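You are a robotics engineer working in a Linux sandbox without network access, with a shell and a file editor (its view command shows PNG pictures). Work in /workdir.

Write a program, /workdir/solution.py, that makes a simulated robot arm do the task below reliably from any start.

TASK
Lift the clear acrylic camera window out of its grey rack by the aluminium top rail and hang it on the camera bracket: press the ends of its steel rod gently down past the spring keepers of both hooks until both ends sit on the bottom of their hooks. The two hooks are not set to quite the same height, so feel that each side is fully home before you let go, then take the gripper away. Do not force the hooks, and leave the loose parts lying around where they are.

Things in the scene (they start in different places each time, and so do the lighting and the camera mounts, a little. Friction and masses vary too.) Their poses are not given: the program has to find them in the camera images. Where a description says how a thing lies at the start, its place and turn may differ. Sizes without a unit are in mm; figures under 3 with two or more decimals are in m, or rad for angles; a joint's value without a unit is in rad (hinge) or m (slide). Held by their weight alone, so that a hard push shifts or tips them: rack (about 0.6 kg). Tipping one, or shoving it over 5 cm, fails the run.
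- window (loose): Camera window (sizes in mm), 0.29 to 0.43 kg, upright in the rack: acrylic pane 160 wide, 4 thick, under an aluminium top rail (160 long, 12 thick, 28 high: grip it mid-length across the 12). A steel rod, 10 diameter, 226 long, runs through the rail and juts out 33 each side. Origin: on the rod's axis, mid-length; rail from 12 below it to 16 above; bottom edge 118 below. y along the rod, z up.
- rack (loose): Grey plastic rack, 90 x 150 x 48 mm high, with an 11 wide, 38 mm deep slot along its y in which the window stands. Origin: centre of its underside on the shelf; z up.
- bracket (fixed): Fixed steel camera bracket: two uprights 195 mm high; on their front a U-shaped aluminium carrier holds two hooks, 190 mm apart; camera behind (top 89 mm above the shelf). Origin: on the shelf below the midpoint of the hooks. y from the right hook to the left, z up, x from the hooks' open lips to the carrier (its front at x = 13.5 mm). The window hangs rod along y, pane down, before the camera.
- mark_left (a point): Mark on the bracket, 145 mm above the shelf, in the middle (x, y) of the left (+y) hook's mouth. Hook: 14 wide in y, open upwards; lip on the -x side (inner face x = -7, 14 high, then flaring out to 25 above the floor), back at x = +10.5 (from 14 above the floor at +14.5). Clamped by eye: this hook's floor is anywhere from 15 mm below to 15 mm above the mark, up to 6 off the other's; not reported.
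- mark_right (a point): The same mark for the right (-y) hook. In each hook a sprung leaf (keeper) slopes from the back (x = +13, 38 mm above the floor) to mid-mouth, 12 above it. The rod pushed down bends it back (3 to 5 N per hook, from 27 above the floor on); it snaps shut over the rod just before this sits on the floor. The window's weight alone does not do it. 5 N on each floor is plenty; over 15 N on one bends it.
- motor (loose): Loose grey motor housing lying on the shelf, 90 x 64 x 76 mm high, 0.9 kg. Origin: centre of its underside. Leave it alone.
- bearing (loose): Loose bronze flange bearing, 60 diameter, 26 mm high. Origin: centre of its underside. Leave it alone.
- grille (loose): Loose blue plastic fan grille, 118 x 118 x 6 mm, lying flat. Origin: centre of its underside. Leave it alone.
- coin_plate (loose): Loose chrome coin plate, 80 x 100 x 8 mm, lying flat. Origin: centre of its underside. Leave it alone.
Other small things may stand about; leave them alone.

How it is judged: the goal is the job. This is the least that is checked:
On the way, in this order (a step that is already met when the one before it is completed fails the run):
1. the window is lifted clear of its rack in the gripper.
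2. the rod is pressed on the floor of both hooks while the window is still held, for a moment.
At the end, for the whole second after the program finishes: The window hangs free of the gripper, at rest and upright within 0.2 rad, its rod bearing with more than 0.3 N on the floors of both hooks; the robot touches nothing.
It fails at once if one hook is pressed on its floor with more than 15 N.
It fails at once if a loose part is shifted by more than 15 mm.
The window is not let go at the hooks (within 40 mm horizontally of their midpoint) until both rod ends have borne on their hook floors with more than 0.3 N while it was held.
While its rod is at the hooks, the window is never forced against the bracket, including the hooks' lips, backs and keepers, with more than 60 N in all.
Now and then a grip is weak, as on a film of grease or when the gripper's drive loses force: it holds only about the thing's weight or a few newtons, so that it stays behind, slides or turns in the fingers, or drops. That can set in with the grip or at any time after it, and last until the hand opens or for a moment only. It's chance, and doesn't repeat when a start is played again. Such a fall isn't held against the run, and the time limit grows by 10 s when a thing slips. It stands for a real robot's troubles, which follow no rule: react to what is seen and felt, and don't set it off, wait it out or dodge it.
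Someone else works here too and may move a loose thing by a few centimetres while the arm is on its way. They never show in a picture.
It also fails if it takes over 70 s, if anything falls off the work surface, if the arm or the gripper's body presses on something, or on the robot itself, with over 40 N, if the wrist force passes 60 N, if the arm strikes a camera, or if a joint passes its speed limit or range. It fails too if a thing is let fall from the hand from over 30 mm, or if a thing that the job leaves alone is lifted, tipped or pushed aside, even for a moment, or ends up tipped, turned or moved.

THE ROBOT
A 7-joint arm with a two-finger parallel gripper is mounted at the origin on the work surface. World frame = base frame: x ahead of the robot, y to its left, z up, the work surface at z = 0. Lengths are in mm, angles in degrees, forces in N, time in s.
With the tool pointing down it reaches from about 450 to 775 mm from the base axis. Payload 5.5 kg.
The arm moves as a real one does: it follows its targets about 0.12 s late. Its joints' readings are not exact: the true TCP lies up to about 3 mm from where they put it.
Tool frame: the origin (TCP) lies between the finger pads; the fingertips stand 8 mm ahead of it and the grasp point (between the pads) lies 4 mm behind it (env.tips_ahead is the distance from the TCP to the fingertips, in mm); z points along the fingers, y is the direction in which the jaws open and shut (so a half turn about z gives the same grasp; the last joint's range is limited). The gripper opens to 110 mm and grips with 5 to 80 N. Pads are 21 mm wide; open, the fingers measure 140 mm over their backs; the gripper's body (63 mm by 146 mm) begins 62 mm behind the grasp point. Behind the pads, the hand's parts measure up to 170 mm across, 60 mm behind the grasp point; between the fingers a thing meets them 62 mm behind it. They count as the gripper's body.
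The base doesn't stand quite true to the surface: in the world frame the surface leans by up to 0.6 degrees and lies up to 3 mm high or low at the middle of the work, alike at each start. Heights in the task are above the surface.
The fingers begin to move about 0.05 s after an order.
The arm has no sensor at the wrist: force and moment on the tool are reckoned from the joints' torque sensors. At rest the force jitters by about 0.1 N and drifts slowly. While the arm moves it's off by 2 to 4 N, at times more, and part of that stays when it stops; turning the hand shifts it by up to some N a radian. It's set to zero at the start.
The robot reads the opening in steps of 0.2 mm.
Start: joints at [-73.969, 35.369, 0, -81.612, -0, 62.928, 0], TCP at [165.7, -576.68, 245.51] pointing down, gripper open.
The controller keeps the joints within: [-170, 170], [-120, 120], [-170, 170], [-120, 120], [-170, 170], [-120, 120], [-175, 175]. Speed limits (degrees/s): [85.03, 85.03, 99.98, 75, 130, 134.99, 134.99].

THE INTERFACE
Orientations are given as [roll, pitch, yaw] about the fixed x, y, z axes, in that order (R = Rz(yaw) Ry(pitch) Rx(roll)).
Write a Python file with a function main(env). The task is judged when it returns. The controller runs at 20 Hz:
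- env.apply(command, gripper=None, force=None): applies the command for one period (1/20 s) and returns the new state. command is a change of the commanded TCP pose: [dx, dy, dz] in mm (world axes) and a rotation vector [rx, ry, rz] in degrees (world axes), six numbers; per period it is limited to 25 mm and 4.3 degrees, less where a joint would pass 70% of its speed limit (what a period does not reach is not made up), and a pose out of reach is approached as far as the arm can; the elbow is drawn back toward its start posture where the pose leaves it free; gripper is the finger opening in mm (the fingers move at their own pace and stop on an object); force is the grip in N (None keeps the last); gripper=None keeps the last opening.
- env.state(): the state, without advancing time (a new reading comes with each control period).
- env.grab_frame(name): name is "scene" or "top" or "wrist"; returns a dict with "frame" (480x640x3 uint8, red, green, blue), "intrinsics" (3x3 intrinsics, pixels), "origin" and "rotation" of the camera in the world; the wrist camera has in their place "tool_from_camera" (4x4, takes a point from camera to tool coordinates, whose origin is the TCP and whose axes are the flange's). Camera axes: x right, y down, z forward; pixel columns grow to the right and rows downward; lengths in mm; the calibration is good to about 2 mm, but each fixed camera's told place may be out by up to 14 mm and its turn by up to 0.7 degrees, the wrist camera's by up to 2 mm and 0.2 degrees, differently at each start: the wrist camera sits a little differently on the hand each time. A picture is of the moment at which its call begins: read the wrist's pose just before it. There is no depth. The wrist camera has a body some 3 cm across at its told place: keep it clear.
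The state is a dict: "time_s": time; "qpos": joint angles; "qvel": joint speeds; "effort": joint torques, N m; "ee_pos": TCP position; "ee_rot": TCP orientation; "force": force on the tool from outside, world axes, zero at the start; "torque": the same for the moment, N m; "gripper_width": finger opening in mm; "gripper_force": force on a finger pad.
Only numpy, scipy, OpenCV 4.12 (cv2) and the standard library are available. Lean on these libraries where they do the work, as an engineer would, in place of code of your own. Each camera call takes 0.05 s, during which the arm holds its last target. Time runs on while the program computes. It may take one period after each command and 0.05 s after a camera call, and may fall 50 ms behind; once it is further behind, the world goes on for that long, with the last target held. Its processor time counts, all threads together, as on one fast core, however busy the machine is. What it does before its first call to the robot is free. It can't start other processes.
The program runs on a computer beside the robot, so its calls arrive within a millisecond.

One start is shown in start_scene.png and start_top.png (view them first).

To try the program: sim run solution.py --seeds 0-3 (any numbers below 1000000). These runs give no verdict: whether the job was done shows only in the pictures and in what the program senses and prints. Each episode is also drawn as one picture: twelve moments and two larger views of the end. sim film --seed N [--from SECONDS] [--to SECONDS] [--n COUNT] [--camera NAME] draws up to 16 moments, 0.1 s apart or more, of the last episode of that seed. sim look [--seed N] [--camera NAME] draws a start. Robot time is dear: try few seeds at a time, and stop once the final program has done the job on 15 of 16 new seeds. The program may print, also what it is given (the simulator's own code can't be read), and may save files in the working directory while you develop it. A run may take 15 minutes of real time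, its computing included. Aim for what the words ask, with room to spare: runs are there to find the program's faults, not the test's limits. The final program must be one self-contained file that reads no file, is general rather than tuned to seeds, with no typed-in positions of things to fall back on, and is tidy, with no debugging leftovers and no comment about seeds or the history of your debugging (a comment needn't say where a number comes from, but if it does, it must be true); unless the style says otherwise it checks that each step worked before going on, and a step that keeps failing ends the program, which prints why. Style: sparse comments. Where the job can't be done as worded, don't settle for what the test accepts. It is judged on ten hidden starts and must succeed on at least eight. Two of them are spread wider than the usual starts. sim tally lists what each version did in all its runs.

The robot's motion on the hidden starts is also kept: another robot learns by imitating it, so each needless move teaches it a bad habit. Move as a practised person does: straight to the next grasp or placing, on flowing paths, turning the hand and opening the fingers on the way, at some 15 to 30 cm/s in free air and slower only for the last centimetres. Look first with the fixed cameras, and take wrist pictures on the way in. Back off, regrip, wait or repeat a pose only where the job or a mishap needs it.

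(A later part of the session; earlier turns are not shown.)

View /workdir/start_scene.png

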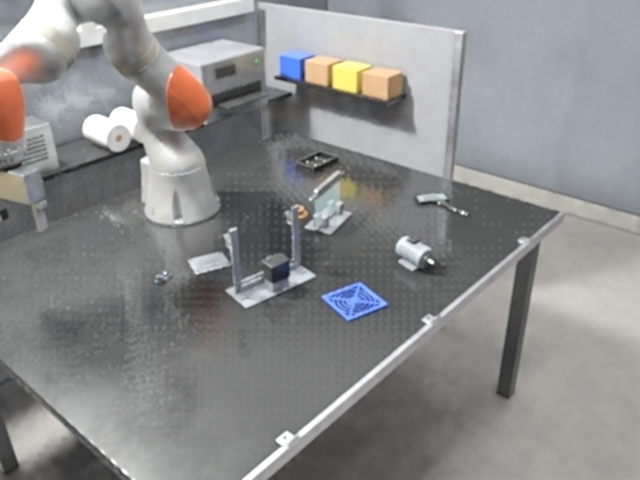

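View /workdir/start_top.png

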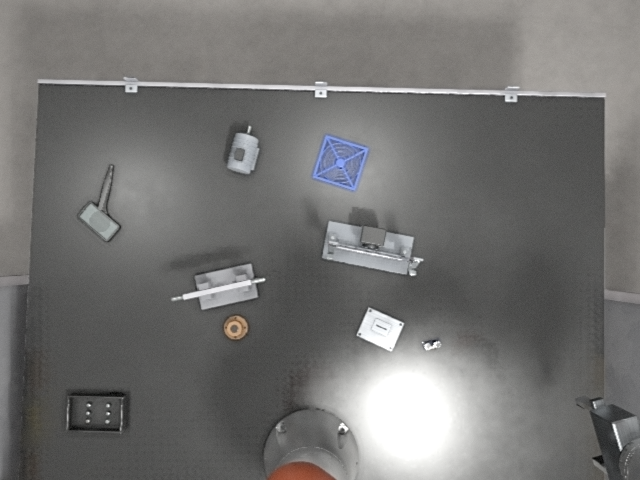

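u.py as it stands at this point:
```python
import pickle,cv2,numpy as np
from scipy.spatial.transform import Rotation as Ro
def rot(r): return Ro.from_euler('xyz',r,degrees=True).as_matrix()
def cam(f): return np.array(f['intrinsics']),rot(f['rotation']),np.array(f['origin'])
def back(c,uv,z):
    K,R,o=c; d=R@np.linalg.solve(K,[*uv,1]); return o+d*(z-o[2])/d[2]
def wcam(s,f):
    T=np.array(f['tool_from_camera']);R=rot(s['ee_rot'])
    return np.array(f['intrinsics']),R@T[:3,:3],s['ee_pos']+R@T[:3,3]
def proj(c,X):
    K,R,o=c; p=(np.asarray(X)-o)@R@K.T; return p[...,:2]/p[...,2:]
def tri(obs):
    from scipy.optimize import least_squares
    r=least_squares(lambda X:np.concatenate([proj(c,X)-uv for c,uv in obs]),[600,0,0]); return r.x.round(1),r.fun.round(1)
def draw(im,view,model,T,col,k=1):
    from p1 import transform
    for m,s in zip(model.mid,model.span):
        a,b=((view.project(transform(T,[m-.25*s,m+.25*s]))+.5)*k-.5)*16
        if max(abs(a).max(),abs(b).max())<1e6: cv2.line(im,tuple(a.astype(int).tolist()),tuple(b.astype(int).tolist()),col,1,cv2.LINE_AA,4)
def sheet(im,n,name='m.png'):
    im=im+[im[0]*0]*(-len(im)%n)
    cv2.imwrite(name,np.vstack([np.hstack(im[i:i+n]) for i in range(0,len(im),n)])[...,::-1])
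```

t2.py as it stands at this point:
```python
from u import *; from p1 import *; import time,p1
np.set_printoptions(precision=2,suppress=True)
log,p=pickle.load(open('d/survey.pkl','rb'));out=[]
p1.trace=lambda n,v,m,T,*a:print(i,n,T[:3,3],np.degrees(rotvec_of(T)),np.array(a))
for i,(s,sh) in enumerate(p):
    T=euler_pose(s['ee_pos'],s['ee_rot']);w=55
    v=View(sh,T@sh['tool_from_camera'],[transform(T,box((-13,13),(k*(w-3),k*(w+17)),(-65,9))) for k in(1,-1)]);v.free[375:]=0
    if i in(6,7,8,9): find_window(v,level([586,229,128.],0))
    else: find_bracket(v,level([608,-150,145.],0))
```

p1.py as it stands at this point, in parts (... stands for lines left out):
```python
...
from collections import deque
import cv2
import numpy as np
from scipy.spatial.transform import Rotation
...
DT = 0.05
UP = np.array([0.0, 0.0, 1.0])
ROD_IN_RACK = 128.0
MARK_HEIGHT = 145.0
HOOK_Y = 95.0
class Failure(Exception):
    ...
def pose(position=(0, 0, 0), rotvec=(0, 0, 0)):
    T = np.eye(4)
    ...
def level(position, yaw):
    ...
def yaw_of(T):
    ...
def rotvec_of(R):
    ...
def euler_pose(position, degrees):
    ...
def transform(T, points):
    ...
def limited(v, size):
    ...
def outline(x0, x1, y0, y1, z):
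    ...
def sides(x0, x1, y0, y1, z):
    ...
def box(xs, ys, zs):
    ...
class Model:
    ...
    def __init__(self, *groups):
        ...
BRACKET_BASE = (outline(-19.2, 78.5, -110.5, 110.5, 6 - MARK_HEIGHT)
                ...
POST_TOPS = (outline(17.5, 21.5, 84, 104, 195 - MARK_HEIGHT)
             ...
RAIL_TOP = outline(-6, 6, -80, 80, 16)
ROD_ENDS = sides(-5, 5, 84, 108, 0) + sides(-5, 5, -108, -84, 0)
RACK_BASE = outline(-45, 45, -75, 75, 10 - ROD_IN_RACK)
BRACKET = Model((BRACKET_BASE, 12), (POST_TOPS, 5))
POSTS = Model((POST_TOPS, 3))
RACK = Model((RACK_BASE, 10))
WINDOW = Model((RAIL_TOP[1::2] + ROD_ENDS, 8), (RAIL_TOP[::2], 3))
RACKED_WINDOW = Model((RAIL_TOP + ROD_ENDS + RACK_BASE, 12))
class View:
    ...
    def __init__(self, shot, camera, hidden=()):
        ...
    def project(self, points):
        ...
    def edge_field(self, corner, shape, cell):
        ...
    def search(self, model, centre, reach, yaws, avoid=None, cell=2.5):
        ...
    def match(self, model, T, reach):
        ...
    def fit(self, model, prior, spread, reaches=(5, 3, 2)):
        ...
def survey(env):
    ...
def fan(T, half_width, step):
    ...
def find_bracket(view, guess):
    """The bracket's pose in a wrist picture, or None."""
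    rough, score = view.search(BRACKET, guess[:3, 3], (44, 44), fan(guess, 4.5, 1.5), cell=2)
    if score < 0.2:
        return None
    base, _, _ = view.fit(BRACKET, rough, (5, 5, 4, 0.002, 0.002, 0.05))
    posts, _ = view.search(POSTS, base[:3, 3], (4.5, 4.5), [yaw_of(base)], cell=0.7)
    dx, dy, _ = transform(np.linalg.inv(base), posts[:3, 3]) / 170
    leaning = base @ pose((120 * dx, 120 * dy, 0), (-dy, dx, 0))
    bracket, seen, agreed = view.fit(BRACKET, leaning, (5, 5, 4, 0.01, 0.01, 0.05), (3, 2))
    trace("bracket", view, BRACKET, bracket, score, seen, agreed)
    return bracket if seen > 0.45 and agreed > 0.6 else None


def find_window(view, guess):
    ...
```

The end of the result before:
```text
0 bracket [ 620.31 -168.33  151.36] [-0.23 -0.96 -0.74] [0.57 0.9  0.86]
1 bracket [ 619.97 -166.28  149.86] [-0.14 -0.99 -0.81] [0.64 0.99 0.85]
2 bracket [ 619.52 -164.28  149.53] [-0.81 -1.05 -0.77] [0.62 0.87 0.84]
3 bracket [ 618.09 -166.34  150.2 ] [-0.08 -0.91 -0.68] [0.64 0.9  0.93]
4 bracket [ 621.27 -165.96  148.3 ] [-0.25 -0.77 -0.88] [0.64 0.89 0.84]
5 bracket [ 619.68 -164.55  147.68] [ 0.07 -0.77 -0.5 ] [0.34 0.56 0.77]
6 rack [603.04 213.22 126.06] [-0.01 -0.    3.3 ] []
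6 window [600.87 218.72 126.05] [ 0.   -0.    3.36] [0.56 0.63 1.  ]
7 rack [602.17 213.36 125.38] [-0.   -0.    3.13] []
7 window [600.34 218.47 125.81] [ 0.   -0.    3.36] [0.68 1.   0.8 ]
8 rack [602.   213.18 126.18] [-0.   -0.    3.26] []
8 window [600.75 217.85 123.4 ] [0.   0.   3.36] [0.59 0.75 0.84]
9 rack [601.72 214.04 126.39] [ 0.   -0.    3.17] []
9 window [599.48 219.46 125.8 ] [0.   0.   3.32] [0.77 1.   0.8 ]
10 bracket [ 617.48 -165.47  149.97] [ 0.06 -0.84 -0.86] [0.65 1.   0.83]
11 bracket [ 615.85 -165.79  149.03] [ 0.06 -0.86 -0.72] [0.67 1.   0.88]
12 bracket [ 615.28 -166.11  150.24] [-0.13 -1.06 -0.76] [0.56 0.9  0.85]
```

```bash
cd /workdir; python3 -c "
from u import *
log,p=pickle.load(open('d/survey.pkl','rb'))
c=np.array([a for a,s in log[:120]]);m=np.array([s['ee_pos'] for a,s in log[:120]]);d=np.diff(c,axis=0,prepend=c[:1])
A=np.stack([d[8-k:120-k].ravel() for k in range(5)],1);from scipy.optimize import nnls
w,r=nnls(A,(c-m)[8:].ravel());print(w,r)"
sed -i 's/(4.5, 4.5), \[yaw/(4.5, 2.5), [yaw/' p1.py
cat > p2.py <<'E'


# ---------------------------------------------------------------- motion

class Arm:
    """Drives the hand frame: origin at the grasp point, x across the jaws, y along a held rod, z up."""

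    ACCELERATION = 800.0
    BRAKING = 450.0
    STILL_PENDING = np.array([1.0, 0.75, 0.25, 0.07, 0.02])  # of the latest steps, as the arm lags

    def __init__(self, env, side):
        self.env = env
        self.tool = pose(-4 * UP)
        self.tool[:3, :3] = [[0, side, 0], [side, 0, 0], [0, 0, -1]]
        self.opening = self.grip = None
        self.velocity = np.zeros(6)
        self.steps = deque([np.zeros(6)] * 5, maxlen=5)
        self.wrenches = deque(maxlen=20)
        self.read(env.state())
        self.target = self.hand.copy()

    def read(self, state):
        self.time, self.width, self.squeeze = state["time_s"], state["gripper_width"], state["gripper_force"]
        self.hand = euler_pose(state["ee_pos"], state["ee_rot"]) @ np.linalg.inv(self.tool)
        self.elbow = np.radians(state["qpos"][3])
        self.wrenches.append(np.r_[state["force"], 1000 * np.array(state["torque"])])

    def wrench(self, periods=1):
        return np.mean(list(self.wrenches)[-periods:], axis=0)

    def step(self, velocity, periods=1.0):
        """Send one command that moves the hand's target by `periods` worth of a world velocity."""
        self.velocity = np.array(velocity, float)
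        move = self.velocity * DT * periods
        before = self.target @ self.tool
        self.target[:3, :3] = pose(rotvec=move[3:])[:3, :3] @ self.target[:3, :3]
        self.target[:3, 3] += move[:3]
        self.steps.appendleft(move)
        command = np.r_[(self.target @ self.tool - before)[:3, 3], np.degrees(move[3:])]
        self.read(self.env.apply(command, gripper=self.opening, force=self.grip))

    def hold(self, periods=1):
        for _ in range(periods):
            self.step(np.zeros(6))

    def resync(self):
        """Take in motion that the controller has dropped at its limits."""
        pending = self.STILL_PENDING @ np.array(self.steps)
        shift = self.hand[:3, 3] + pending[:3] - self.target[:3, 3]
        turn = pending[3:] - rotvec_of(self.target[:3, :3] @ self.hand[:3, :3].T)
        doubt = 0.5 * np.abs(self.steps).max(axis=0)
        if np.linalg.norm(shift) > 1 + np.linalg.norm(doubt[:3]):
            self.target[:3, 3] += 0.5 * shift
        if np.linalg.norm(turn) > 0.005 + np.linalg.norm(doubt[3:]):
            self.target[:3, :3] = pose(rotvec=0.5 * turn)[:3, :3] @ self.target[:3, :3]

    def picture(self, held=None):
        """A wrist picture, with the hand and the window it holds (a pose in the hand) masked out."""
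        self.read(self.env.state())
        shot = self.env.grab_frame("wrist")
        self.steps.appendleft(np.zeros(6))
        return shot

    def view(self, shot, hand, hidden=()):
        """A wrist picture as seen from `hand`, with the gripper and `hidden` (in the hand frame) masked."""
        half = self.width / 2
        fingers = [box((s * (half - 3), s * (half + 17)), (-13, 13), (-13, 61)) for s in (1, -1)]
        view = View(shot, hand @ self.tool @ np.array(shot["tool_from_camera"]),
                    [transform(hand, body) for body in [*fingers, *hidden]])
        view.free[372:] = 0  # the gripper's body
        return view

    def travel(self, route, look=None, check=None):
        """Flow along `route()`: (pose, speed, radius) legs, each of which ends within its radius.

        The route is asked for anew in each period, so `look`, called every few periods, may alter it.
        """
        leg = 0
        for tick in range(240):
            self.resync()
            legs = route()
            goal, speed, radius = legs[leg]
            to_go = goal[:3, 3] - self.target[:3, 3]
            to_turn = rotvec_of(goal[:3, :3] @ self.target[:3, :3].T)
            distance = np.linalg.norm(to_go)
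            if max(distance, 100 * np.linalg.norm(to_turn)) < radius:
                leg += 1
                if leg == len(legs):
                    return
                continue
            onward = legs[leg + 1][1] if leg + 1 < len(legs) else 0
            speed = min(speed, 7 * distance, np.sqrt(onward ** 2 + 2 * self.BRAKING * max(distance - radius, 0.1)))
            wanted = np.r_[to_go * speed / max(distance, 1e-6),
                           limited(to_turn * min(5, 1.6 * speed / max(distance - radius, 1) + 0.5), 0.9)]
            change = wanted - self.velocity
            velocity = self.velocity + np.r_[limited(change[:3], self.ACCELERATION * DT), limited(change[3:], 3 * DT)]
            # The steps on either side of a picture make up for most of the period that it takes.
            self.step(velocity, 1.3 if look and tick % 6 in (3, 4) else 1.0)
            if check:
                check()
            if look and tick % 6 == 3:
                look()
        raise Failure("the arm cannot reach its goal")
E
cat > dev.py <<'E'


import pickle as _pk
_L=dict(st=[],tr=[],shots=[])
def trace(n,view,model,T,*a): _L['tr'].append((_L['st'][-1]['time_s'] if _L['st'] else 0,n,len(_L['shots'])-1,view.P,view.free,model.mid,model.span,T.copy(),a))
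class _Env:
    def __init__(s,e): s.e=e; s.tips_ahead=e.tips_ahead; s.c=np.zeros(6)
    def state(s): return s.e.state()
    def apply(s,c,gripper=None,force=None):
        s.c=s.c+c; r=s.e.apply(c,gripper=gripper,force=_force(r0=_L['st'],g=gripper,f=force)); _L['st'].append(dict(r,c=s.c,g=gripper)); return r
    def grab_frame(s,n):
        st=s.e.state(); f=s.e.grab_frame(n); _L['shots'].append((n,st,f)); return f
def _force(r0,g,f): return f
_main=main
def main(env):
    try: _main(_Env(env))
    finally:
        k=int(abs(_L['shots'][0][2]['origin'][0])*1000); print('log',k,'t=%.1f'%env.state()['time_s']); _pk.dump(_L,open('d/L%d.pkl'%k,'wb'))
E
cat > p3.py <<'E'

def main(env):
    bracket,rack=survey(env); arm=Arm(env,1); S=dict(w=rack,r=rack,b=bracket)
    at=lambda T,x=0,z=0: level(T[:3,3],yaw_of(T))@pose((x,0,z))
    def look():
        if np.linalg.norm((arm.hand-S['w'])[:2,3])<150:
            f=find_window(arm.view(arm.picture(),arm.hand),S['w'])
            if f and arm.hand[2,3]>165: S['r'],S['w']=f
    arm.opening=50
    mid=(arm.hand[:3,3]+rack[:3,3])/2; mid[:2]*=max(1,520/np.linalg.norm(mid[:2])); mid[2]=260
    arm.travel(lambda:[(level(mid,yaw_of(rack)),260,150),(at(S['w'],z=130),260,60),(at(S['w'],z=40),180,10),(at(S['w'],z=1),80,.4)],look)
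    arm.opening,arm.grip=0,70; arm.hold(14); arm.picture()
    def look():
        sh=arm.picture()
        if np.linalg.norm((arm.hand-S['b'])[:2,3])<150:
            f=find_bracket(arm.view(sh,arm.hand,[box((-9,9),(-116,116),(-120,17))]),S['b'])
            if f is not None: S['b']=f
    arm.travel(lambda:[(at(S['w'],z=60),120,15),(at(S['w'],z=210),220,40),(at(S['b'],-40,195),220,30),(at(S['b'],-15,90),200,20),(at(S['b'],0,60),80,1)],look)
    arm.hold(6); v=np.zeros(6); v[2]=-8
    for i in range(12): arm.step(v)
    w0=arm.wrench(8); R=at(S['b'])[:3,:3]; n=0
    for i in range(400):
        w=arm.wrench()-w0; F=w[:3]@R; M=w[3:]@R
        L=F[2]/2+np.array([1,-1])*M[0]/190
        e=-np.clip((8.5-L)*np.where(L.max()>6.5,.3,1.),-1,4)
        arm.step(np.r_[R@[.4*(F[0]-np.clip(F[0],-2,2)),0,e.mean()],R@[(e[0]-e[1])/190,0,0]])
        n+=L.min()>7.5
        if n>15: break
    arm.picture(); arm.opening=40; arm.hold(12); arm.picture()
    T=arm.target.copy(); arm.travel(lambda:[(at(T,z=110),180,2)]); arm.hold(3); arm.picture()
E
cat > show.py <<'E'
import sys; from u import *; from p1 import *
np.set_printoptions(precision=2,suppress=True,linewidth=200,floatmode='fixed',sign=' ')
L=pickle.load(open(f'd/L{sys.argv[1]}.pkl','rb')); mode=sys.argv[2]; t0,t1,k=[float(a) for a in sys.argv[3:6]]
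if mode=='f':
    for s in [s for s in L['st'] if t0<=s['time_s']<=t1][::int(k)]:
        R=rot([0,0,s['ee_rot'][2]-90]);print('%.2f'%s['time_s'],s['ee_pos']@R,'cz %.2f'%(s['c'][2]+245.51),'roll %.2f'%-s['ee_rot'][1],s['force']@R,s['torque']@R/.19,'%.1f %.1f'%(s['gripper_width'],s['gripper_force']))
else:
    out=[]
    for i,(n,s,f) in enumerate(L['shots']):
        if not t0<=s['time_s']<=t1: continue
        im=f['frame'].copy()
        for t,n,j,P,free,mid,span,T,a in L['tr']:
            if j!=i: continue
            print('%.2f'%t,s['ee_pos'].round().astype(int),n,T[:3,3],np.degrees(rotvec_of(T)),np.array(a));v=View.__new__(View);v.P=P;m=Model();m.mid,m.span=mid,span
            draw(im,v,m,T,(255,0,0) if n in('rack','bracket') else (0,255,0))
        cv2.putText(im,'%.2f'%s['time_s'],(5,25),0,.8,(255,255,0),2);out.append(im[:390,100:540])
    sheet(out[::int(k)],4)
E
cat p1.py p2.py p3.py dev.py > run.py; sim run run.py --seeds 1; python3 show.py 476028 p 1 99 2;  python3 show.py 476028 f 4.5 99 3
```

View /workdir/m.png

```text
[0.98190156 0.64630313 0.36225518 0.         0.14081566] 1.800904581676467
seed 1: ran (31.93 s, 0.23 s of it while the program computed)
  peaks (forces smoothed over 0.04 s; joint_speed as a share of its limit): {'wrist_N': 15.17, 'joint_speed': 0.4}
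  printed:
    log 476028 t=30.6
seed 1 drawn, picture: /workdir/pics/film_4_1.png
1 run
3.38 [ 556  142  254] rack [ 602.80  212.56  126.78] [-0.00 -0.00  3.15] []
3.38 [ 556  142  254] window [ 599.62  218.35  127.12] [ 0.00  0.00  3.85] [ 0.37  0.30  0.83]
3.67 [ 576  195  248] rack [ 602.45  213.43  126.12] [-0.00  0.00  3.14] []
3.67 [ 576  195  248] window [ 600.43  218.81  125.68] [ 0.00  0.00  3.30] [ 0.60  0.77  0.78]
4.03 [ 591  218  202] rack [ 602.16  213.73  125.69] [-0.00 -0.00  3.19] []
4.03 [ 591  218  202] window [ 600.20  218.50  123.40] [ 0.00  0.01  3.30] [ 0.61  0.77  0.85]
4.33 [ 600  220  164] rack [ 602.08  213.23  125.35] [-0.00 -0.00  3.25] []
4.33 [ 600  220  164] window [ 599.78  217.90  118.97] [ 0.00  0.00  3.36] [ 0.47  0.67  0.78]
4.67 [ 601  220  137] rack [ 602.05  213.23  125.34] [-0.00 -0.00  3.23] []
4.67 [ 601  220  137] window [ 598.82  217.17  114.77] [ 0.00  0.00  3.89] [ 0.36  0.60  0.72]
5.03 [ 601  219  116] rack [ 602.05  213.10  125.50] [-0.00 -0.00  3.24] []
5.03 [ 601  219  116] window [ 599.46  217.21  116.98] [ 0.00 -0.01  3.35] [ 0.33  0.50  0.83]
8.88 [575 -64 340] bracket [ 619.83 -164.83  146.95] [-0.00 -1.03 -0.84] [ 0.37  0.63  0.80]
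9.47 [ 583 -176  325] bracket [ 619.22 -166.60  152.00] [-0.45 -1.04 -0.71] [ 0.38  0.66  0.73]
9.82 [ 596 -178  271] bracket [ 619.57 -166.69  150.65] [-0.38 -0.95 -0.78] [ 0.31  0.62  0.71]
10.12 [ 605 -172  242] bracket [ 619.88 -166.60  149.04] [-0.21 -0.98 -0.75] [ 0.33  0.61  0.71]
10.47 [ 614 -169  218] bracket [ 620.34 -164.87  147.51] [-0.82 -0.97 -0.99] [ 0.23  0.50  0.64]
4.53 [ 612.39  185.49  148.70] cz 140.23 roll 0.00 [-0.33  0.23 -0.66] [-0.30  0.16  0.27] 50.1 0.0
4.67 [ 612.51  184.76  136.72] cz 127.05 roll 0.00 [-0.78  0.72  1.20] [ 0.53 -0.03  0.44] 50.1 0.0
4.88 [ 612.55  183.97  122.71] cz 116.94 roll 0.00 [ 0.19 -0.22  1.10] [ 0.70 -0.28 -0.07] 50.1 0.0
5.03 [ 612.48  183.63  116.22] cz 114.18 roll -0.00 [-0.07 -0.20  0.26] [ 0.34 -0.11 -0.04] 50.1 0.0
5.22 [ 612.30  183.25  114.29] cz 114.60 roll -0.00 [ 0.00  0.92  1.47] [ 0.87 -0.19  0.16] 50.1 0.0
5.38 [ 612.02  182.87  114.66] cz 114.72 roll -0.00 [-0.21  1.02  1.47] [ 0.91 -0.25  0.21] 40.9 0.0
5.53 [ 611.97  182.81  114.70] cz 114.72 roll -0.00 [-0.16  0.86  0.84] [ 0.78 -0.34  0.22] 11.6 70.0
5.67 [ 611.96  182.82  114.70] cz 114.72 roll -0.00 [-0.02  1.05  0.83] [ 0.82 -0.38  0.24] 11.6 70.0
5.83 [ 611.96  182.81  114.69] cz 114.72 roll -0.00 [-0.04  0.64  0.95] [ 0.80 -0.43  0.29] 11.6 70.0
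5.97 [ 611.96  182.81  114.70] cz 114.72 roll -0.00 [-0.23  0.98  0.75] [ 0.73 -0.36  0.27] 11.6 70.0
6.17 [ 611.70  182.72  117.43] cz 126.72 roll -0.01 [-1.46  0.54 -5.53] [ 0.25  0.02  0.65] 11.6 70.0
6.38 [ 611.74  182.66  135.86] cz 148.32 roll -0.01 [-1.64 -0.14 -5.91] [-0.46  0.28  0.61] 11.6 70.0
6.53 [ 611.74  182.58  153.39] cz 166.32 roll -0.01 [ 0.54 -0.19 -3.97] [-0.07 -0.09 -0.18] 11.6 70.0
6.67 [ 611.62  182.47  175.87] cz 197.72 roll -0.02 [-0.82  0.38 -4.96] [ 0.07  0.00  0.36] 11.6 70.0
6.83 [ 611.76  182.50  207.29] cz 234.02 roll -0.01 [-0.81  1.60 -5.77] [-0.15  0.06  0.51] 11.6 70.0
7.03 [ 611.69  182.47  246.82] cz 270.32 roll -0.01 [-0.09 -0.24 -4.61] [-0.24 -0.04 -0.09] 11.6 70.0
7.17 [ 611.76  182.49  279.78] cz 306.62 roll -0.01 [-0.95  0.20 -5.70] [-0.30  0.11  0.42] 11.6 70.0
7.38 [ 610.49  183.10  315.17] cz 331.47 roll -0.00 [ 0.31  0.85 -3.01] [ 0.82 -0.19 -0.20] 11.6 70.0
7.58 [ 605.66  173.40  339.46] cz 345.60 roll -0.00 [ 0.04  1.80 -1.92] [ 0.83 -0.33  0.27] 11.6 70.0
7.72 [ 601.35  154.38  345.55] cz 346.24 roll 0.01 [ 0.59  1.35 -1.93] [ 0.87 -0.23 -0.06] 11.6 70.0
7.92 [ 595.17  118.99  345.71] cz 345.33 roll -0.03 [-1.21  0.02 -3.62] [-0.00  0.07  0.50] 11.6 70.0
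8.07 [ 591.44   92.10  344.91] cz 344.44 roll -0.00 [-0.39  2.69 -2.90] [ 0.75 -0.14  0.50] 11.6 70.0
8.28 [ 586.62   53.61  343.80] cz 343.37 roll -0.02 [-1.47 -0.54 -3.32] [ 0.10  0.04  0.49] 11.6 70.0
8.43 [ 583.63   25.40  342.96] cz 342.47 roll 0.00 [-1.74  0.31 -4.38] [-0.20  0.19  0.78] 11.6 70.0
8.62 [579.61 -14.60 341.84] cz 341.40 roll -0.02 [-1.16  1.81 -2.56] [ 0.75  0.06  0.76] 11.6 70.0
8.78 [576.94 -43.74 341.00] cz 340.51 roll 0.00 [-0.55  1.63 -3.89] [ 0.25 -0.06  0.38] 11.6 70.0
8.97 [573.28 -84.86 339.85] cz 339.86 roll -0.01 [-2.35  2.07 -4.18] [ 0.13  0.64  0.64] 11.6 70.0
9.12 [ 575.54 -111.08  339.79] cz 339.93 roll 0.01 [-1.73  0.03 -2.70] [ 0.40 -0.00  0.56] 11.6 70.0
9.28 [ 579.29 -140.71  339.06] cz 335.12 roll 0.00 [-1.87  0.48 -4.02] [-0.90  0.39  0.94] 11.6 70.0
9.43 [ 583.99 -163.68  330.40] cz 318.50 roll -0.01 [-1.21 -2.26 -2.68] [-1.04  0.20  0.36] 11.6 70.0
9.62 [ 591.02 -173.76  305.51] cz 287.01 roll -0.01 [-0.74 -1.32  0.44] [ 0.08 -0.07  0.14] 11.6 70.0
9.78 [ 596.98 -171.22  279.29] cz 262.93 roll 0.00 [-2.99 -0.36 -3.92] [ 0.23  0.14  1.26] 11.6 70.0
9.97 [ 602.37 -166.68  254.41] cz 245.34 roll 0.01 [-1.65 -0.70 -4.19] [-0.28  0.07  0.61] 11.6 70.0
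10.12 [ 606.77 -164.38  242.07] cz 233.24 roll 0.01 [-1.19 -0.13 -1.76] [ 0.58 -0.00  0.37] 11.6 70.0
10.32 [ 612.24 -162.53  228.74] cz 221.08 roll 0.00 [-1.26 -0.34 -1.98] [ 0.60 -0.09  0.53] 11.6 70.0
10.47 [ 616.65 -161.17  217.69] cz 208.92 roll 0.00 [-0.19  1.10 -2.14] [ 0.64 -0.16  0.07] 11.6 70.0
10.68 [ 621.39 -158.35  206.03] cz 202.87 roll 0.01 [-0.54 -0.20 -4.23] [ 0.07 -0.09  0.29] 11.6 70.0
10.82 [ 623.01 -156.25  202.37] cz 201.83 roll 0.01 [ 0.24  0.03 -3.36] [ 0.43 -0.30 -0.15] 11.6 70.0
10.97 [ 623.36 -155.78  201.69] cz 201.83 roll 0.01 [ 0.39  0.03 -2.91] [ 0.23 -0.23 -0.09] 11.6 70.0
11.12 [ 623.41 -155.74  201.65] cz 201.43 roll 0.00 [ 0.55  0.10 -3.07] [ 0.25 -0.17 -0.25] 11.6 70.0
11.28 [ 623.42 -155.73  200.89] cz 200.23 roll 0.00 [-0.16 -0.60 -3.22] [ 0.12 -0.12 -0.02] 11.6 70.0
11.43 [ 623.41 -155.73  199.71] cz 199.03 roll 0.00 [ 0.52 -0.50 -3.03] [ 0.23 -0.27 -0.25] 11.6 70.0
11.57 [ 623.40 -155.73  198.50] cz 197.83 roll 0.00 [ 0.68 -0.61 -3.26] [ 0.15 -0.17 -0.22] 11.6 70.0
11.72 [ 623.41 -155.73  197.32] cz 196.83 roll 0.00 [ 0.11 -0.71 -3.65] [-0.04 -0.07 -0.14] 11.6 70.0
11.88 [ 623.40 -155.73  196.49] cz 196.23 roll 0.00 [-0.16 -1.17 -3.86] [-0.21 -0.05 -0.02] 11.6 70.0
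12.03 [ 623.41 -155.73  195.89] cz 195.63 roll 0.00 [ 0.03 -1.34 -3.66] [-0.16 -0.12 -0.09] 11.6 70.0
12.18 [ 623.41 -155.73  195.29] cz 195.03 roll 0.00 [-0.08 -1.27 -3.65] [-0.14 -0.13 -0.24] 11.6 70.0
12.32 [ 623.41 -155.73  194.69] cz 194.43 roll 0.00 [-0.19 -1.12 -2.98] [ 0.12 -0.08 -0.01] 11.6 70.0
12.47 [ 623.41 -155.73  194.09] cz 193.83 roll 0.00 [-0.53 -0.94 -2.39] [ 0.44 -0.18  0.13] 11.6 70.0
12.62 [ 623.40 -155.74  193.49] cz 193.23 roll 0.00 [-0.72 -0.19 -1.99] [ 0.65 -0.22  0.30] 11.6 70.0
12.78 [ 623.40 -155.74  192.88] cz 192.63 roll 0.00 [-1.36 -0.07 -1.93] [ 0.79 -0.18  0.59] 11.6 70.0
12.93 [ 623.41 -155.74  192.29] cz 192.03 roll 0.00 [-0.98 -0.18 -2.22] [ 0.58 -0.11  0.45] 11.6 70.0
13.07 [ 623.40 -155.74  191.68] cz 191.43 roll 0.00 [-0.97 -0.09 -1.98] [ 0.57 -0.11  0.38] 11.6 70.0
13.22 [ 623.40 -155.73  191.09] cz 190.83 roll 0.00 [-1.25 -0.39 -2.18] [ 0.71 -0.08  0.44] 11.6 70.0
13.38 [ 623.41 -155.73  190.49] cz 190.23 roll 0.00 [-0.64 -0.13 -1.86] [ 0.68 -0.22  0.24] 11.6 70.0
13.53 [ 623.41 -155.73  189.89] cz 189.63 roll 0.00 [-0.33  0.20 -1.73] [ 0.88 -0.28  0.15] 11.6 70.0
13.68 [ 623.40 -155.73  189.28] cz 189.03 roll 0.00 [-0.42  0.05 -1.92] [ 0.65 -0.20  0.17] 11.6 70.0
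13.82 [ 623.41 -155.73  188.69] cz 188.43 roll 0.00 [-0.13  0.69 -3.01] [ 0.45 -0.26  0.11] 11.6 70.0
13.97 [ 623.40 -155.73  188.09] cz 187.83 roll 0.00 [-0.33  0.65 -3.03] [ 0.34 -0.10  0.39] 11.6 70.0
14.12 [ 623.40 -155.73  187.48] cz 187.23 roll 0.00 [-0.54  0.90 -2.89] [ 0.38 -0.09  0.40] 11.6 70.0
14.28 [ 623.40 -155.73  186.88] cz 186.63 roll 0.00 [-0.61  1.05 -2.87] [ 0.43 -0.07  0.39] 11.6 70.0
14.43 [ 623.40 -155.74  186.29] cz 186.03 roll 0.00 [-0.79  0.66 -3.33] [ 0.29 -0.04  0.51] 11.6 70.0
14.57 [ 623.40 -155.74  185.69] cz 185.43 roll 0.00 [-0.94  0.89 -3.32] [ 0.23  0.01  0.50] 11.6 70.0
14.72 [ 623.40 -155.73  185.09] cz 184.83 roll 0.00 [-0.72  0.93 -3.14] [ 0.34 -0.01  0.40] 11.6 70.0
14.88 [ 623.39 -155.74  184.49] cz 184.23 roll 0.00 [-0.78  1.23 -3.30] [ 0.38 -0.04  0.51] 11.6 70.0
15.03 [ 623.40 -155.74  183.89] cz 183.63 roll 0.00 [-0.95  0.48 -3.13] [ 0.34 -0.01  0.51] 11.6 70.0
15.18 [ 623.40 -155.73  183.29] cz 183.03 roll 0.00 [-1.12  0.11 -2.79] [ 0.33  0.06  0.55] 11.6 70.0
15.32 [ 623.40 -155.73  182.70] cz 182.43 roll 0.00 [-1.03  0.22 -3.59] [ 0.05 -0.01  0.51] 11.6 70.0
15.47 [ 623.40 -155.73  182.09] cz 181.83 roll 0.00 [-0.83 -0.16 -3.23] [ 0.19 -0.07  0.34] 11.6 70.0
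15.62 [ 623.39 -155.73  181.48] cz 181.23 roll 0.00 [-1.10 -0.31 -3.88] [-0.14  0.14  0.54] 11.6 70.0
15.78 [ 623.40 -155.74  180.89] cz 180.63 roll 0.00 [-1.40  0.11 -3.94] [-0.03  0.10  0.63] 11.6 70.0
15.93 [ 623.39 -155.74  180.28] cz 180.03 roll 0.00 [-2.21  0.49 -4.09] [-0.05  0.27  1.00] 11.6 70.0
16.07 [ 623.37 -155.73  179.69] cz 179.43 roll 0.00 [-2.27 -0.35 -3.33] [ 0.06  0.15  0.95] 11.6 70.0
16.23 [ 623.33 -155.73  179.09] cz 178.83 roll 0.00 [-2.42 -0.48 -3.02] [ 0.21  0.13  0.88] 11.6 70.0
16.38 [ 623.28 -155.73  178.49] cz 178.23 roll 0.00 [-2.19 -0.76 -2.89] [ 0.14  0.16  0.86] 11.6 70.0
16.52 [ 623.24 -155.73  177.89] cz 177.63 roll 0.00 [-2.11 -0.26 -3.23] [ 0.24  0.16  0.90] 11.6 70.0
16.68 [ 623.21 -155.74  177.29] cz 177.03 roll 0.00 [-2.64 -0.21 -2.69] [ 0.45  0.17  1.12] 11.6 70.0
16.82 [ 623.15 -155.73  176.69] cz 176.43 roll 0.00 [-2.60 -0.54 -2.64] [ 0.42  0.07  0.98] 11.6 70.0
16.98 [ 623.10 -155.74  176.09] cz 175.83 roll 0.00 [-2.40 -0.39 -2.88] [ 0.35  0.12  1.03] 11.6 70.0
17.12 [ 623.05 -155.73  175.49] cz 175.23 roll 0.00 [-2.39  0.08 -2.42] [ 0.49  0.07  1.00] 11.6 70.0
17.27 [ 622.99 -155.73  174.89] cz 174.63 roll 0.00 [-2.34  0.36 -2.00] [ 0.70  0.08  0.98] 11.6 70.0
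17.43 [ 622.95 -155.73  174.29] cz 174.03 roll 0.00 [-1.68  0.14 -2.82] [ 0.40  0.06  0.70] 11.6 70.0
17.57 [ 622.93 -155.73  173.69] cz 173.43 roll 0.00 [-1.74  0.31 -2.81] [ 0.42  0.06  0.72] 11.6 70.0
17.73 [ 622.92 -155.73  173.09] cz 172.83 roll 0.00 [-1.60  0.89 -2.90] [ 0.32  0.05  0.70] 11.6 70.0
17.88 [ 622.91 -155.73  172.49] cz 172.23 roll 0.00 [-1.40  0.88 -2.59] [ 0.64  0.03  0.69] 11.6 70.0
18.02 [ 622.90 -155.74  171.89] cz 171.63 roll 0.00 [-1.77  1.04 -2.64] [ 0.56  0.00  0.95] 11.6 70.0
18.18 [ 622.89 -155.74  171.29] cz 171.03 roll 0.00 [-1.40  0.26 -2.49] [ 0.58 -0.02  0.61] 11.6 70.0
18.32 [ 622.88 -155.73  170.69] cz 170.43 roll 0.00 [-1.47 -0.34 -2.12] [ 0.53 -0.06  0.56] 11.6 70.0
18.48 [ 622.88 -155.73  170.09] cz 169.83 roll 0.00 [-1.80 -0.31 -2.20] [ 0.53 -0.04  0.74] 11.6 70.0
18.62 [ 622.87 -155.73  169.49] cz 169.23 roll 0.00 [-1.58 -0.31 -2.67] [ 0.50 -0.02  0.64] 11.6 70.0
18.77 [ 622.85 -155.72  168.89] cz 168.63 roll 0.00 [-1.04 -0.51 -3.04] [ 0.27  0.02  0.38] 11.6 70.0
18.93 [ 622.85 -155.73  168.29] cz 168.03 roll 0.00 [-0.88 -0.86 -2.38] [ 0.37 -0.13  0.35] 11.6 70.0
19.07 [ 622.86 -155.73  167.69] cz 167.43 roll 0.00 [-0.70 -1.59 -2.77] [ 0.20 -0.09  0.15] 11.6 70.0
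19.23 [ 622.86 -155.73  167.09] cz 166.83 roll 0.00 [-0.70 -1.44 -2.56] [ 0.31 -0.14  0.09] 11.6 70.0
19.38 [ 622.85 -155.73  166.49] cz 166.23 roll 0.00 [-0.05 -1.20 -2.93] [ 0.17 -0.13 -0.13] 11.6 70.0
19.52 [ 622.85 -155.74  165.89] cz 165.63 roll 0.00 [-0.21 -1.91 -3.25] [ 0.00 -0.13 -0.10] 11.6 70.0
19.68 [ 622.85 -155.72  165.29] cz 165.03 roll 0.00 [-0.92 -1.33 -2.60] [ 0.22 -0.16  0.18] 11.6 70.0
19.82 [ 622.86 -155.74  164.69] cz 164.43 roll 0.00 [-1.08 -1.76 -3.19] [-0.06 -0.02  0.20] 11.6 70.0
19.98 [ 622.85 -155.73  164.09] cz 163.83 roll 0.00 [-0.93 -1.89 -3.26] [-0.06  0.02  0.24] 11.6 70.0
20.12 [ 622.86 -155.73  163.49] cz 163.23 roll 0.00 [-1.08 -1.39 -3.46] [-0.05  0.04  0.27] 11.6 70.0
20.27 [ 622.86 -155.74  162.89] cz 162.63 roll 0.00 [-1.12 -1.38 -3.54] [-0.18  0.07  0.31] 11.6 70.0
20.43 [ 622.85 -155.73  162.30] cz 162.03 roll 0.00 [-0.74 -0.93 -4.30] [-0.38  0.05  0.30] 11.6 70.0
20.57 [ 622.85 -155.73  161.69] cz 161.43 roll 0.00 [-0.61 -1.45 -3.74] [-0.14 -0.01 -0.00] 11.6 70.0
20.73 [ 622.86 -155.73  161.09] cz 160.83 roll 0.00 [-1.03 -2.06 -2.74] [ 0.16 -0.04  0.18] 11.6 70.0
20.88 [ 622.86 -155.73  160.49] cz 160.23 roll 0.00 [-0.97 -2.17 -3.45] [-0.13 -0.00  0.17] 11.6 70.0
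21.02 [ 622.85 -155.72  159.90] cz 159.63 roll 0.00 [-1.18 -1.78 -2.60] [-0.10  0.40 -0.20] 11.6 70.0
21.18 [ 622.81 -155.69  159.30] cz 159.03 roll 0.00 [-1.26 -1.95 -2.41] [-0.65  1.17 -0.94] 11.6 70.0
21.32 [ 622.70 -155.67  158.71] cz 158.43 roll 0.01 [-4.23 -1.38 -0.18] [-0.49  3.66 -0.90] 11.6 70.0
21.48 [ 622.51 -155.68  158.11] cz 157.83 roll 0.01 [-5.59 -1.04  0.93] [-0.27  4.53 -0.48] 11.6 70.0
21.62 [ 622.28 -155.68  157.51] cz 157.23 roll 0.01 [-5.55 -1.24  0.84] [-0.16  4.65 -0.51] 11.6 70.0
21.77 [ 622.04 -155.69  156.91] cz 156.63 roll 0.01 [-5.11 -0.82  1.01] [ 0.03  4.71 -0.48] 11.6 70.0
21.93 [ 621.79 -155.69  156.31] cz 156.03 roll 0.01 [-6.10 -0.72  1.11] [ 0.12  4.84 -0.03] 11.6 70.0
22.07 [ 621.54 -155.69  155.71] cz 155.43 roll 0.01 [-5.56 -0.57  0.83] [-0.03  4.79 -0.28] 11.6 70.0
22.23 [ 621.27 -155.70  155.11] cz 154.83 roll 0.01 [-5.55 -0.82  0.85] [ 0.06  4.73 -0.12] 11.6 70.0
22.38 [ 621.02 -155.69  154.51] cz 154.23 roll 0.01 [-5.71 -0.70  1.21] [ 0.27  4.76 -0.00] 11.6 70.0
22.52 [ 620.76 -155.70  153.90] cz 153.63 roll 0.01 [-5.99 -0.67  1.52] [ 0.48  4.84  0.07] 11.6 70.0
22.68 [ 620.52 -155.70  153.31] cz 153.03 roll 0.01 [-5.97  0.20  1.39] [ 0.56  4.73  0.38] 11.6 70.0
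22.82 [ 620.25 -155.70  152.71] cz 152.43 roll 0.01 [-5.12 -0.11  1.14] [ 0.54  4.49 -0.04] 11.6 70.0
22.98 [ 620.02 -155.71  152.10] cz 151.83 roll 0.01 [-5.18  0.37  1.11] [ 0.72  4.33  0.16] 11.6 70.0
23.12 [ 619.81 -155.71  151.50] cz 151.23 roll 0.01 [-5.48  0.72  1.60] [ 0.79  4.23  0.34] 11.6 70.0
23.27 [ 619.56 -155.71  150.89] cz 150.63 roll 0.01 [-5.05  0.81  1.39] [ 0.85  4.13  0.21] 11.6 70.0
23.43 [ 619.37 -155.70  150.30] cz 150.03 roll 0.01 [-4.69  0.68  1.11] [ 0.65  4.08  0.08] 11.6 70.0
23.57 [ 619.16 -155.71  149.70] cz 149.43 roll 0.01 [-4.58  1.15  0.99] [ 0.80  4.02  0.22] 11.6 70.0
23.73 [ 618.97 -155.71  149.10] cz 148.83 roll 0.01 [-4.57  0.86  0.51] [ 0.66  4.02  0.12] 11.6 70.0
23.88 [ 618.79 -155.71  148.50] cz 148.23 roll 0.01 [-4.27  0.47  0.59] [ 0.50  3.96 -0.07] 11.6 70.0
24.02 [ 618.62 -155.70  147.89] cz 147.63 roll 0.01 [-4.30  0.84 -0.01] [ 0.37  3.94  0.05] 11.6 70.0
24.18 [ 618.45 -155.71  147.29] cz 147.03 roll 0.01 [-4.86  0.49  0.61] [ 0.55  4.01  0.35] 11.6 70.0
24.32 [ 618.27 -155.71  146.69] cz 146.43 roll 0.01 [-4.90  0.78  0.36] [ 0.50  3.94  0.30] 11.6 70.0
24.48 [ 618.10 -155.72  146.12] cz 145.83 roll 0.01 [-4.60  0.49  0.11] [ 0.00  3.42  0.72] 11.6 70.0
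24.62 [ 618.01 -155.79  145.58] cz 145.23 roll 0.00 [-3.07  0.85  0.84] [-0.31  2.40  0.99] 11.6 70.0
24.77 [ 617.96 -155.85  145.03] cz 144.63 roll -0.00 [-2.12  0.75  1.63] [-0.40  1.49  1.54] 11.6 70.0
24.93 [ 617.96 -155.90  144.47] cz 144.03 roll -0.00 [-1.41  0.56  1.51] [-0.57  0.73  1.78] 11.6 70.1
25.07 [ 618.07 -155.91  143.93] cz 143.43 roll -0.01 [ 0.68  0.52  2.23] [-0.14 -0.81  1.72] 11.6 70.1
25.23 [ 618.17 -155.90  143.37] cz 142.83 roll -0.01 [ 1.64  0.87  2.77] [ 0.58 -2.05  1.67] 11.6 70.0
25.38 [ 618.25 -155.89  142.80] cz 142.23 roll -0.01 [ 2.57  1.00  2.25] [ 0.78 -2.86  1.51] 11.6 70.0
25.52 [ 618.33 -155.87  142.23] cz 141.63 roll -0.01 [ 3.61  0.81  2.46] [ 0.94 -3.66  1.20] 11.6 70.0
25.68 [ 618.40 -155.84  141.63] cz 141.03 roll -0.01 [ 4.18  0.94  1.69] [ 0.98 -4.04  0.97] 11.6 70.0
25.82 [ 618.47 -155.83  141.00] cz 140.43 roll -0.01 [ 4.02  1.17  1.22] [ 1.18 -4.00  0.81] 11.6 70.0
25.98 [ 618.51 -155.81  140.35] cz 139.83 roll -0.01 [ 4.04  1.10 -0.25] [ 1.11 -3.63  0.58] 11.6 70.0
26.12 [ 618.54 -155.80  139.69] cz 139.23 roll -0.00 [ 3.07  0.37 -1.29] [ 1.03 -3.08  0.75] 11.6 70.0
26.27 [ 618.56 -155.79  139.05] cz 138.63 roll -0.00 [ 3.35  0.52 -2.40] [ 1.48 -3.07  0.73] 11.6 70.0
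26.43 [ 618.57 -155.78  138.40] cz 138.03 roll 0.00 [ 3.19  0.09 -3.27] [ 1.39 -3.19  0.71] 11.6 70.0
26.57 [ 618.60 -155.81  137.82] cz 137.43 roll -0.00 [ 2.46 -0.10 -2.62] [ 0.28 -2.45  0.73] 11.6 70.0
26.73 [ 618.61 -155.81  137.20] cz 136.83 roll -0.00 [ 2.59 -0.11 -2.86] [-0.00 -2.63  0.79] 11.6 70.0
26.88 [ 618.61 -155.82  136.59] cz 136.23 roll -0.00 [ 2.66 -0.23 -2.90] [-0.10 -2.82  0.74] 11.6 70.0
27.02 [ 618.62 -155.82  135.96] cz 135.63 roll -0.00 [ 3.28 -0.14 -5.87] [-1.37 -3.36  0.83] 11.6 70.0
27.18 [ 618.65 -155.81  135.37] cz 135.03 roll -0.00 [ 2.80 -0.69 -3.44] [-0.37 -2.89  0.62] 11.6 70.0
27.32 [ 618.67 -155.80  134.80] cz 134.43 roll -0.00 [ 2.34 -0.51 -3.49] [-0.22 -2.42  0.70] 11.6 70.0
27.48 [ 618.68 -155.81  134.24] cz 133.83 roll -0.00 [ 1.52 -0.18 -1.59] [-1.04 -1.82  0.75] 11.6 70.0
27.62 [ 618.69 -155.84  133.71] cz 133.23 roll -0.01 [ 0.52  0.27  0.73] [-1.65 -1.05  0.76] 11.6 70.0
27.77 [ 618.76 -155.84  133.29] cz 132.65 roll -0.01 [-1.12  1.34  9.28] [-1.34  0.52  0.61] 11.6 70.0
27.93 [ 618.85 -155.84  133.20] cz 132.62 roll -0.04 [-2.69  2.08 15.18] [-0.78  2.22  0.43] 11.6 70.0
28.07 [ 618.84 -155.85  133.20] cz 132.64 roll -0.07 [-1.78  1.87 14.48] [-0.74  1.51  0.32] 11.6 70.0
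28.23 [ 618.83 -155.84  133.21] cz 132.65 roll -0.09 [-1.13  1.78 13.73] [-0.81  0.90  0.26] 11.6 70.0
28.38 [ 618.83 -155.86  133.21] cz 132.65 roll -0.12 [-0.93  1.72 13.53] [-0.66  0.80  0.20] 11.6 70.0
28.52 [ 618.83 -155.85  133.21] cz 132.64 roll -0.14 [-1.12  1.70 13.84] [-0.66  0.78  0.20] 11.6 70.0
28.68 [ 618.83 -155.86  133.21] cz 132.64 roll -0.17 [-1.01  1.54 13.67] [-0.68  0.80  0.23] 11.6 70.0
28.88 [ 618.83 -155.86  133.21] cz 132.64 roll -0.19 [-1.14  1.52 13.58] [-0.65  0.86  0.26] 11.6 70.0
29.02 [ 618.47 -155.77  132.65] cz 132.64 roll -0.19 [ 0.27  0.52 -0.47] [-0.11 -0.02 -0.06] 37.5 0.0
29.18 [ 618.47 -155.77  132.64] cz 132.64 roll -0.19 [ 0.13  0.38 -0.37] [-0.08  0.01 -0.08] 39.9 0.0
29.32 [ 618.47 -155.77  132.64] cz 132.64 roll -0.19 [ 0.28  0.30 -0.72] [-0.15 -0.00 -0.03] 39.9 0.0
29.52 [ 618.42 -155.76  132.69] cz 134.64 roll -0.18 [ 0.21  0.40 -1.04] [-0.07  0.00 -0.15] 39.9 0.0
29.68 [ 618.28 -155.69  139.38] cz 152.64 roll -0.12 [-0.05  0.98 -2.70] [-0.06  0.08  0.18] 39.9 0.0
29.82 [ 618.34 -155.64  160.85] cz 179.64 roll -0.07 [-0.22 -0.25 -0.92] [-0.18  0.01  0.14] 39.9 0.0
29.98 [ 618.36 -155.55  187.48] cz 206.64 roll -0.04 [-1.75  0.10 -0.68] [-0.25  0.27  0.75] 39.9 0.0
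30.12 [ 618.31 -155.48  213.90] cz 229.71 roll -0.02 [-0.89  1.00  0.89] [ 0.06  0.13  0.56] 39.9 0.0
30.27 [ 618.28 -155.41  232.99] cz 239.98 roll -0.02 [-0.56  0.66  0.12] [-0.52  0.21  0.24] 39.9 0.0
30.43 [ 618.16 -155.35  240.69] cz 242.22 roll -0.01 [ 0.87  1.23  0.22] [ 0.04 -0.09 -0.12] 39.9 0.0
```

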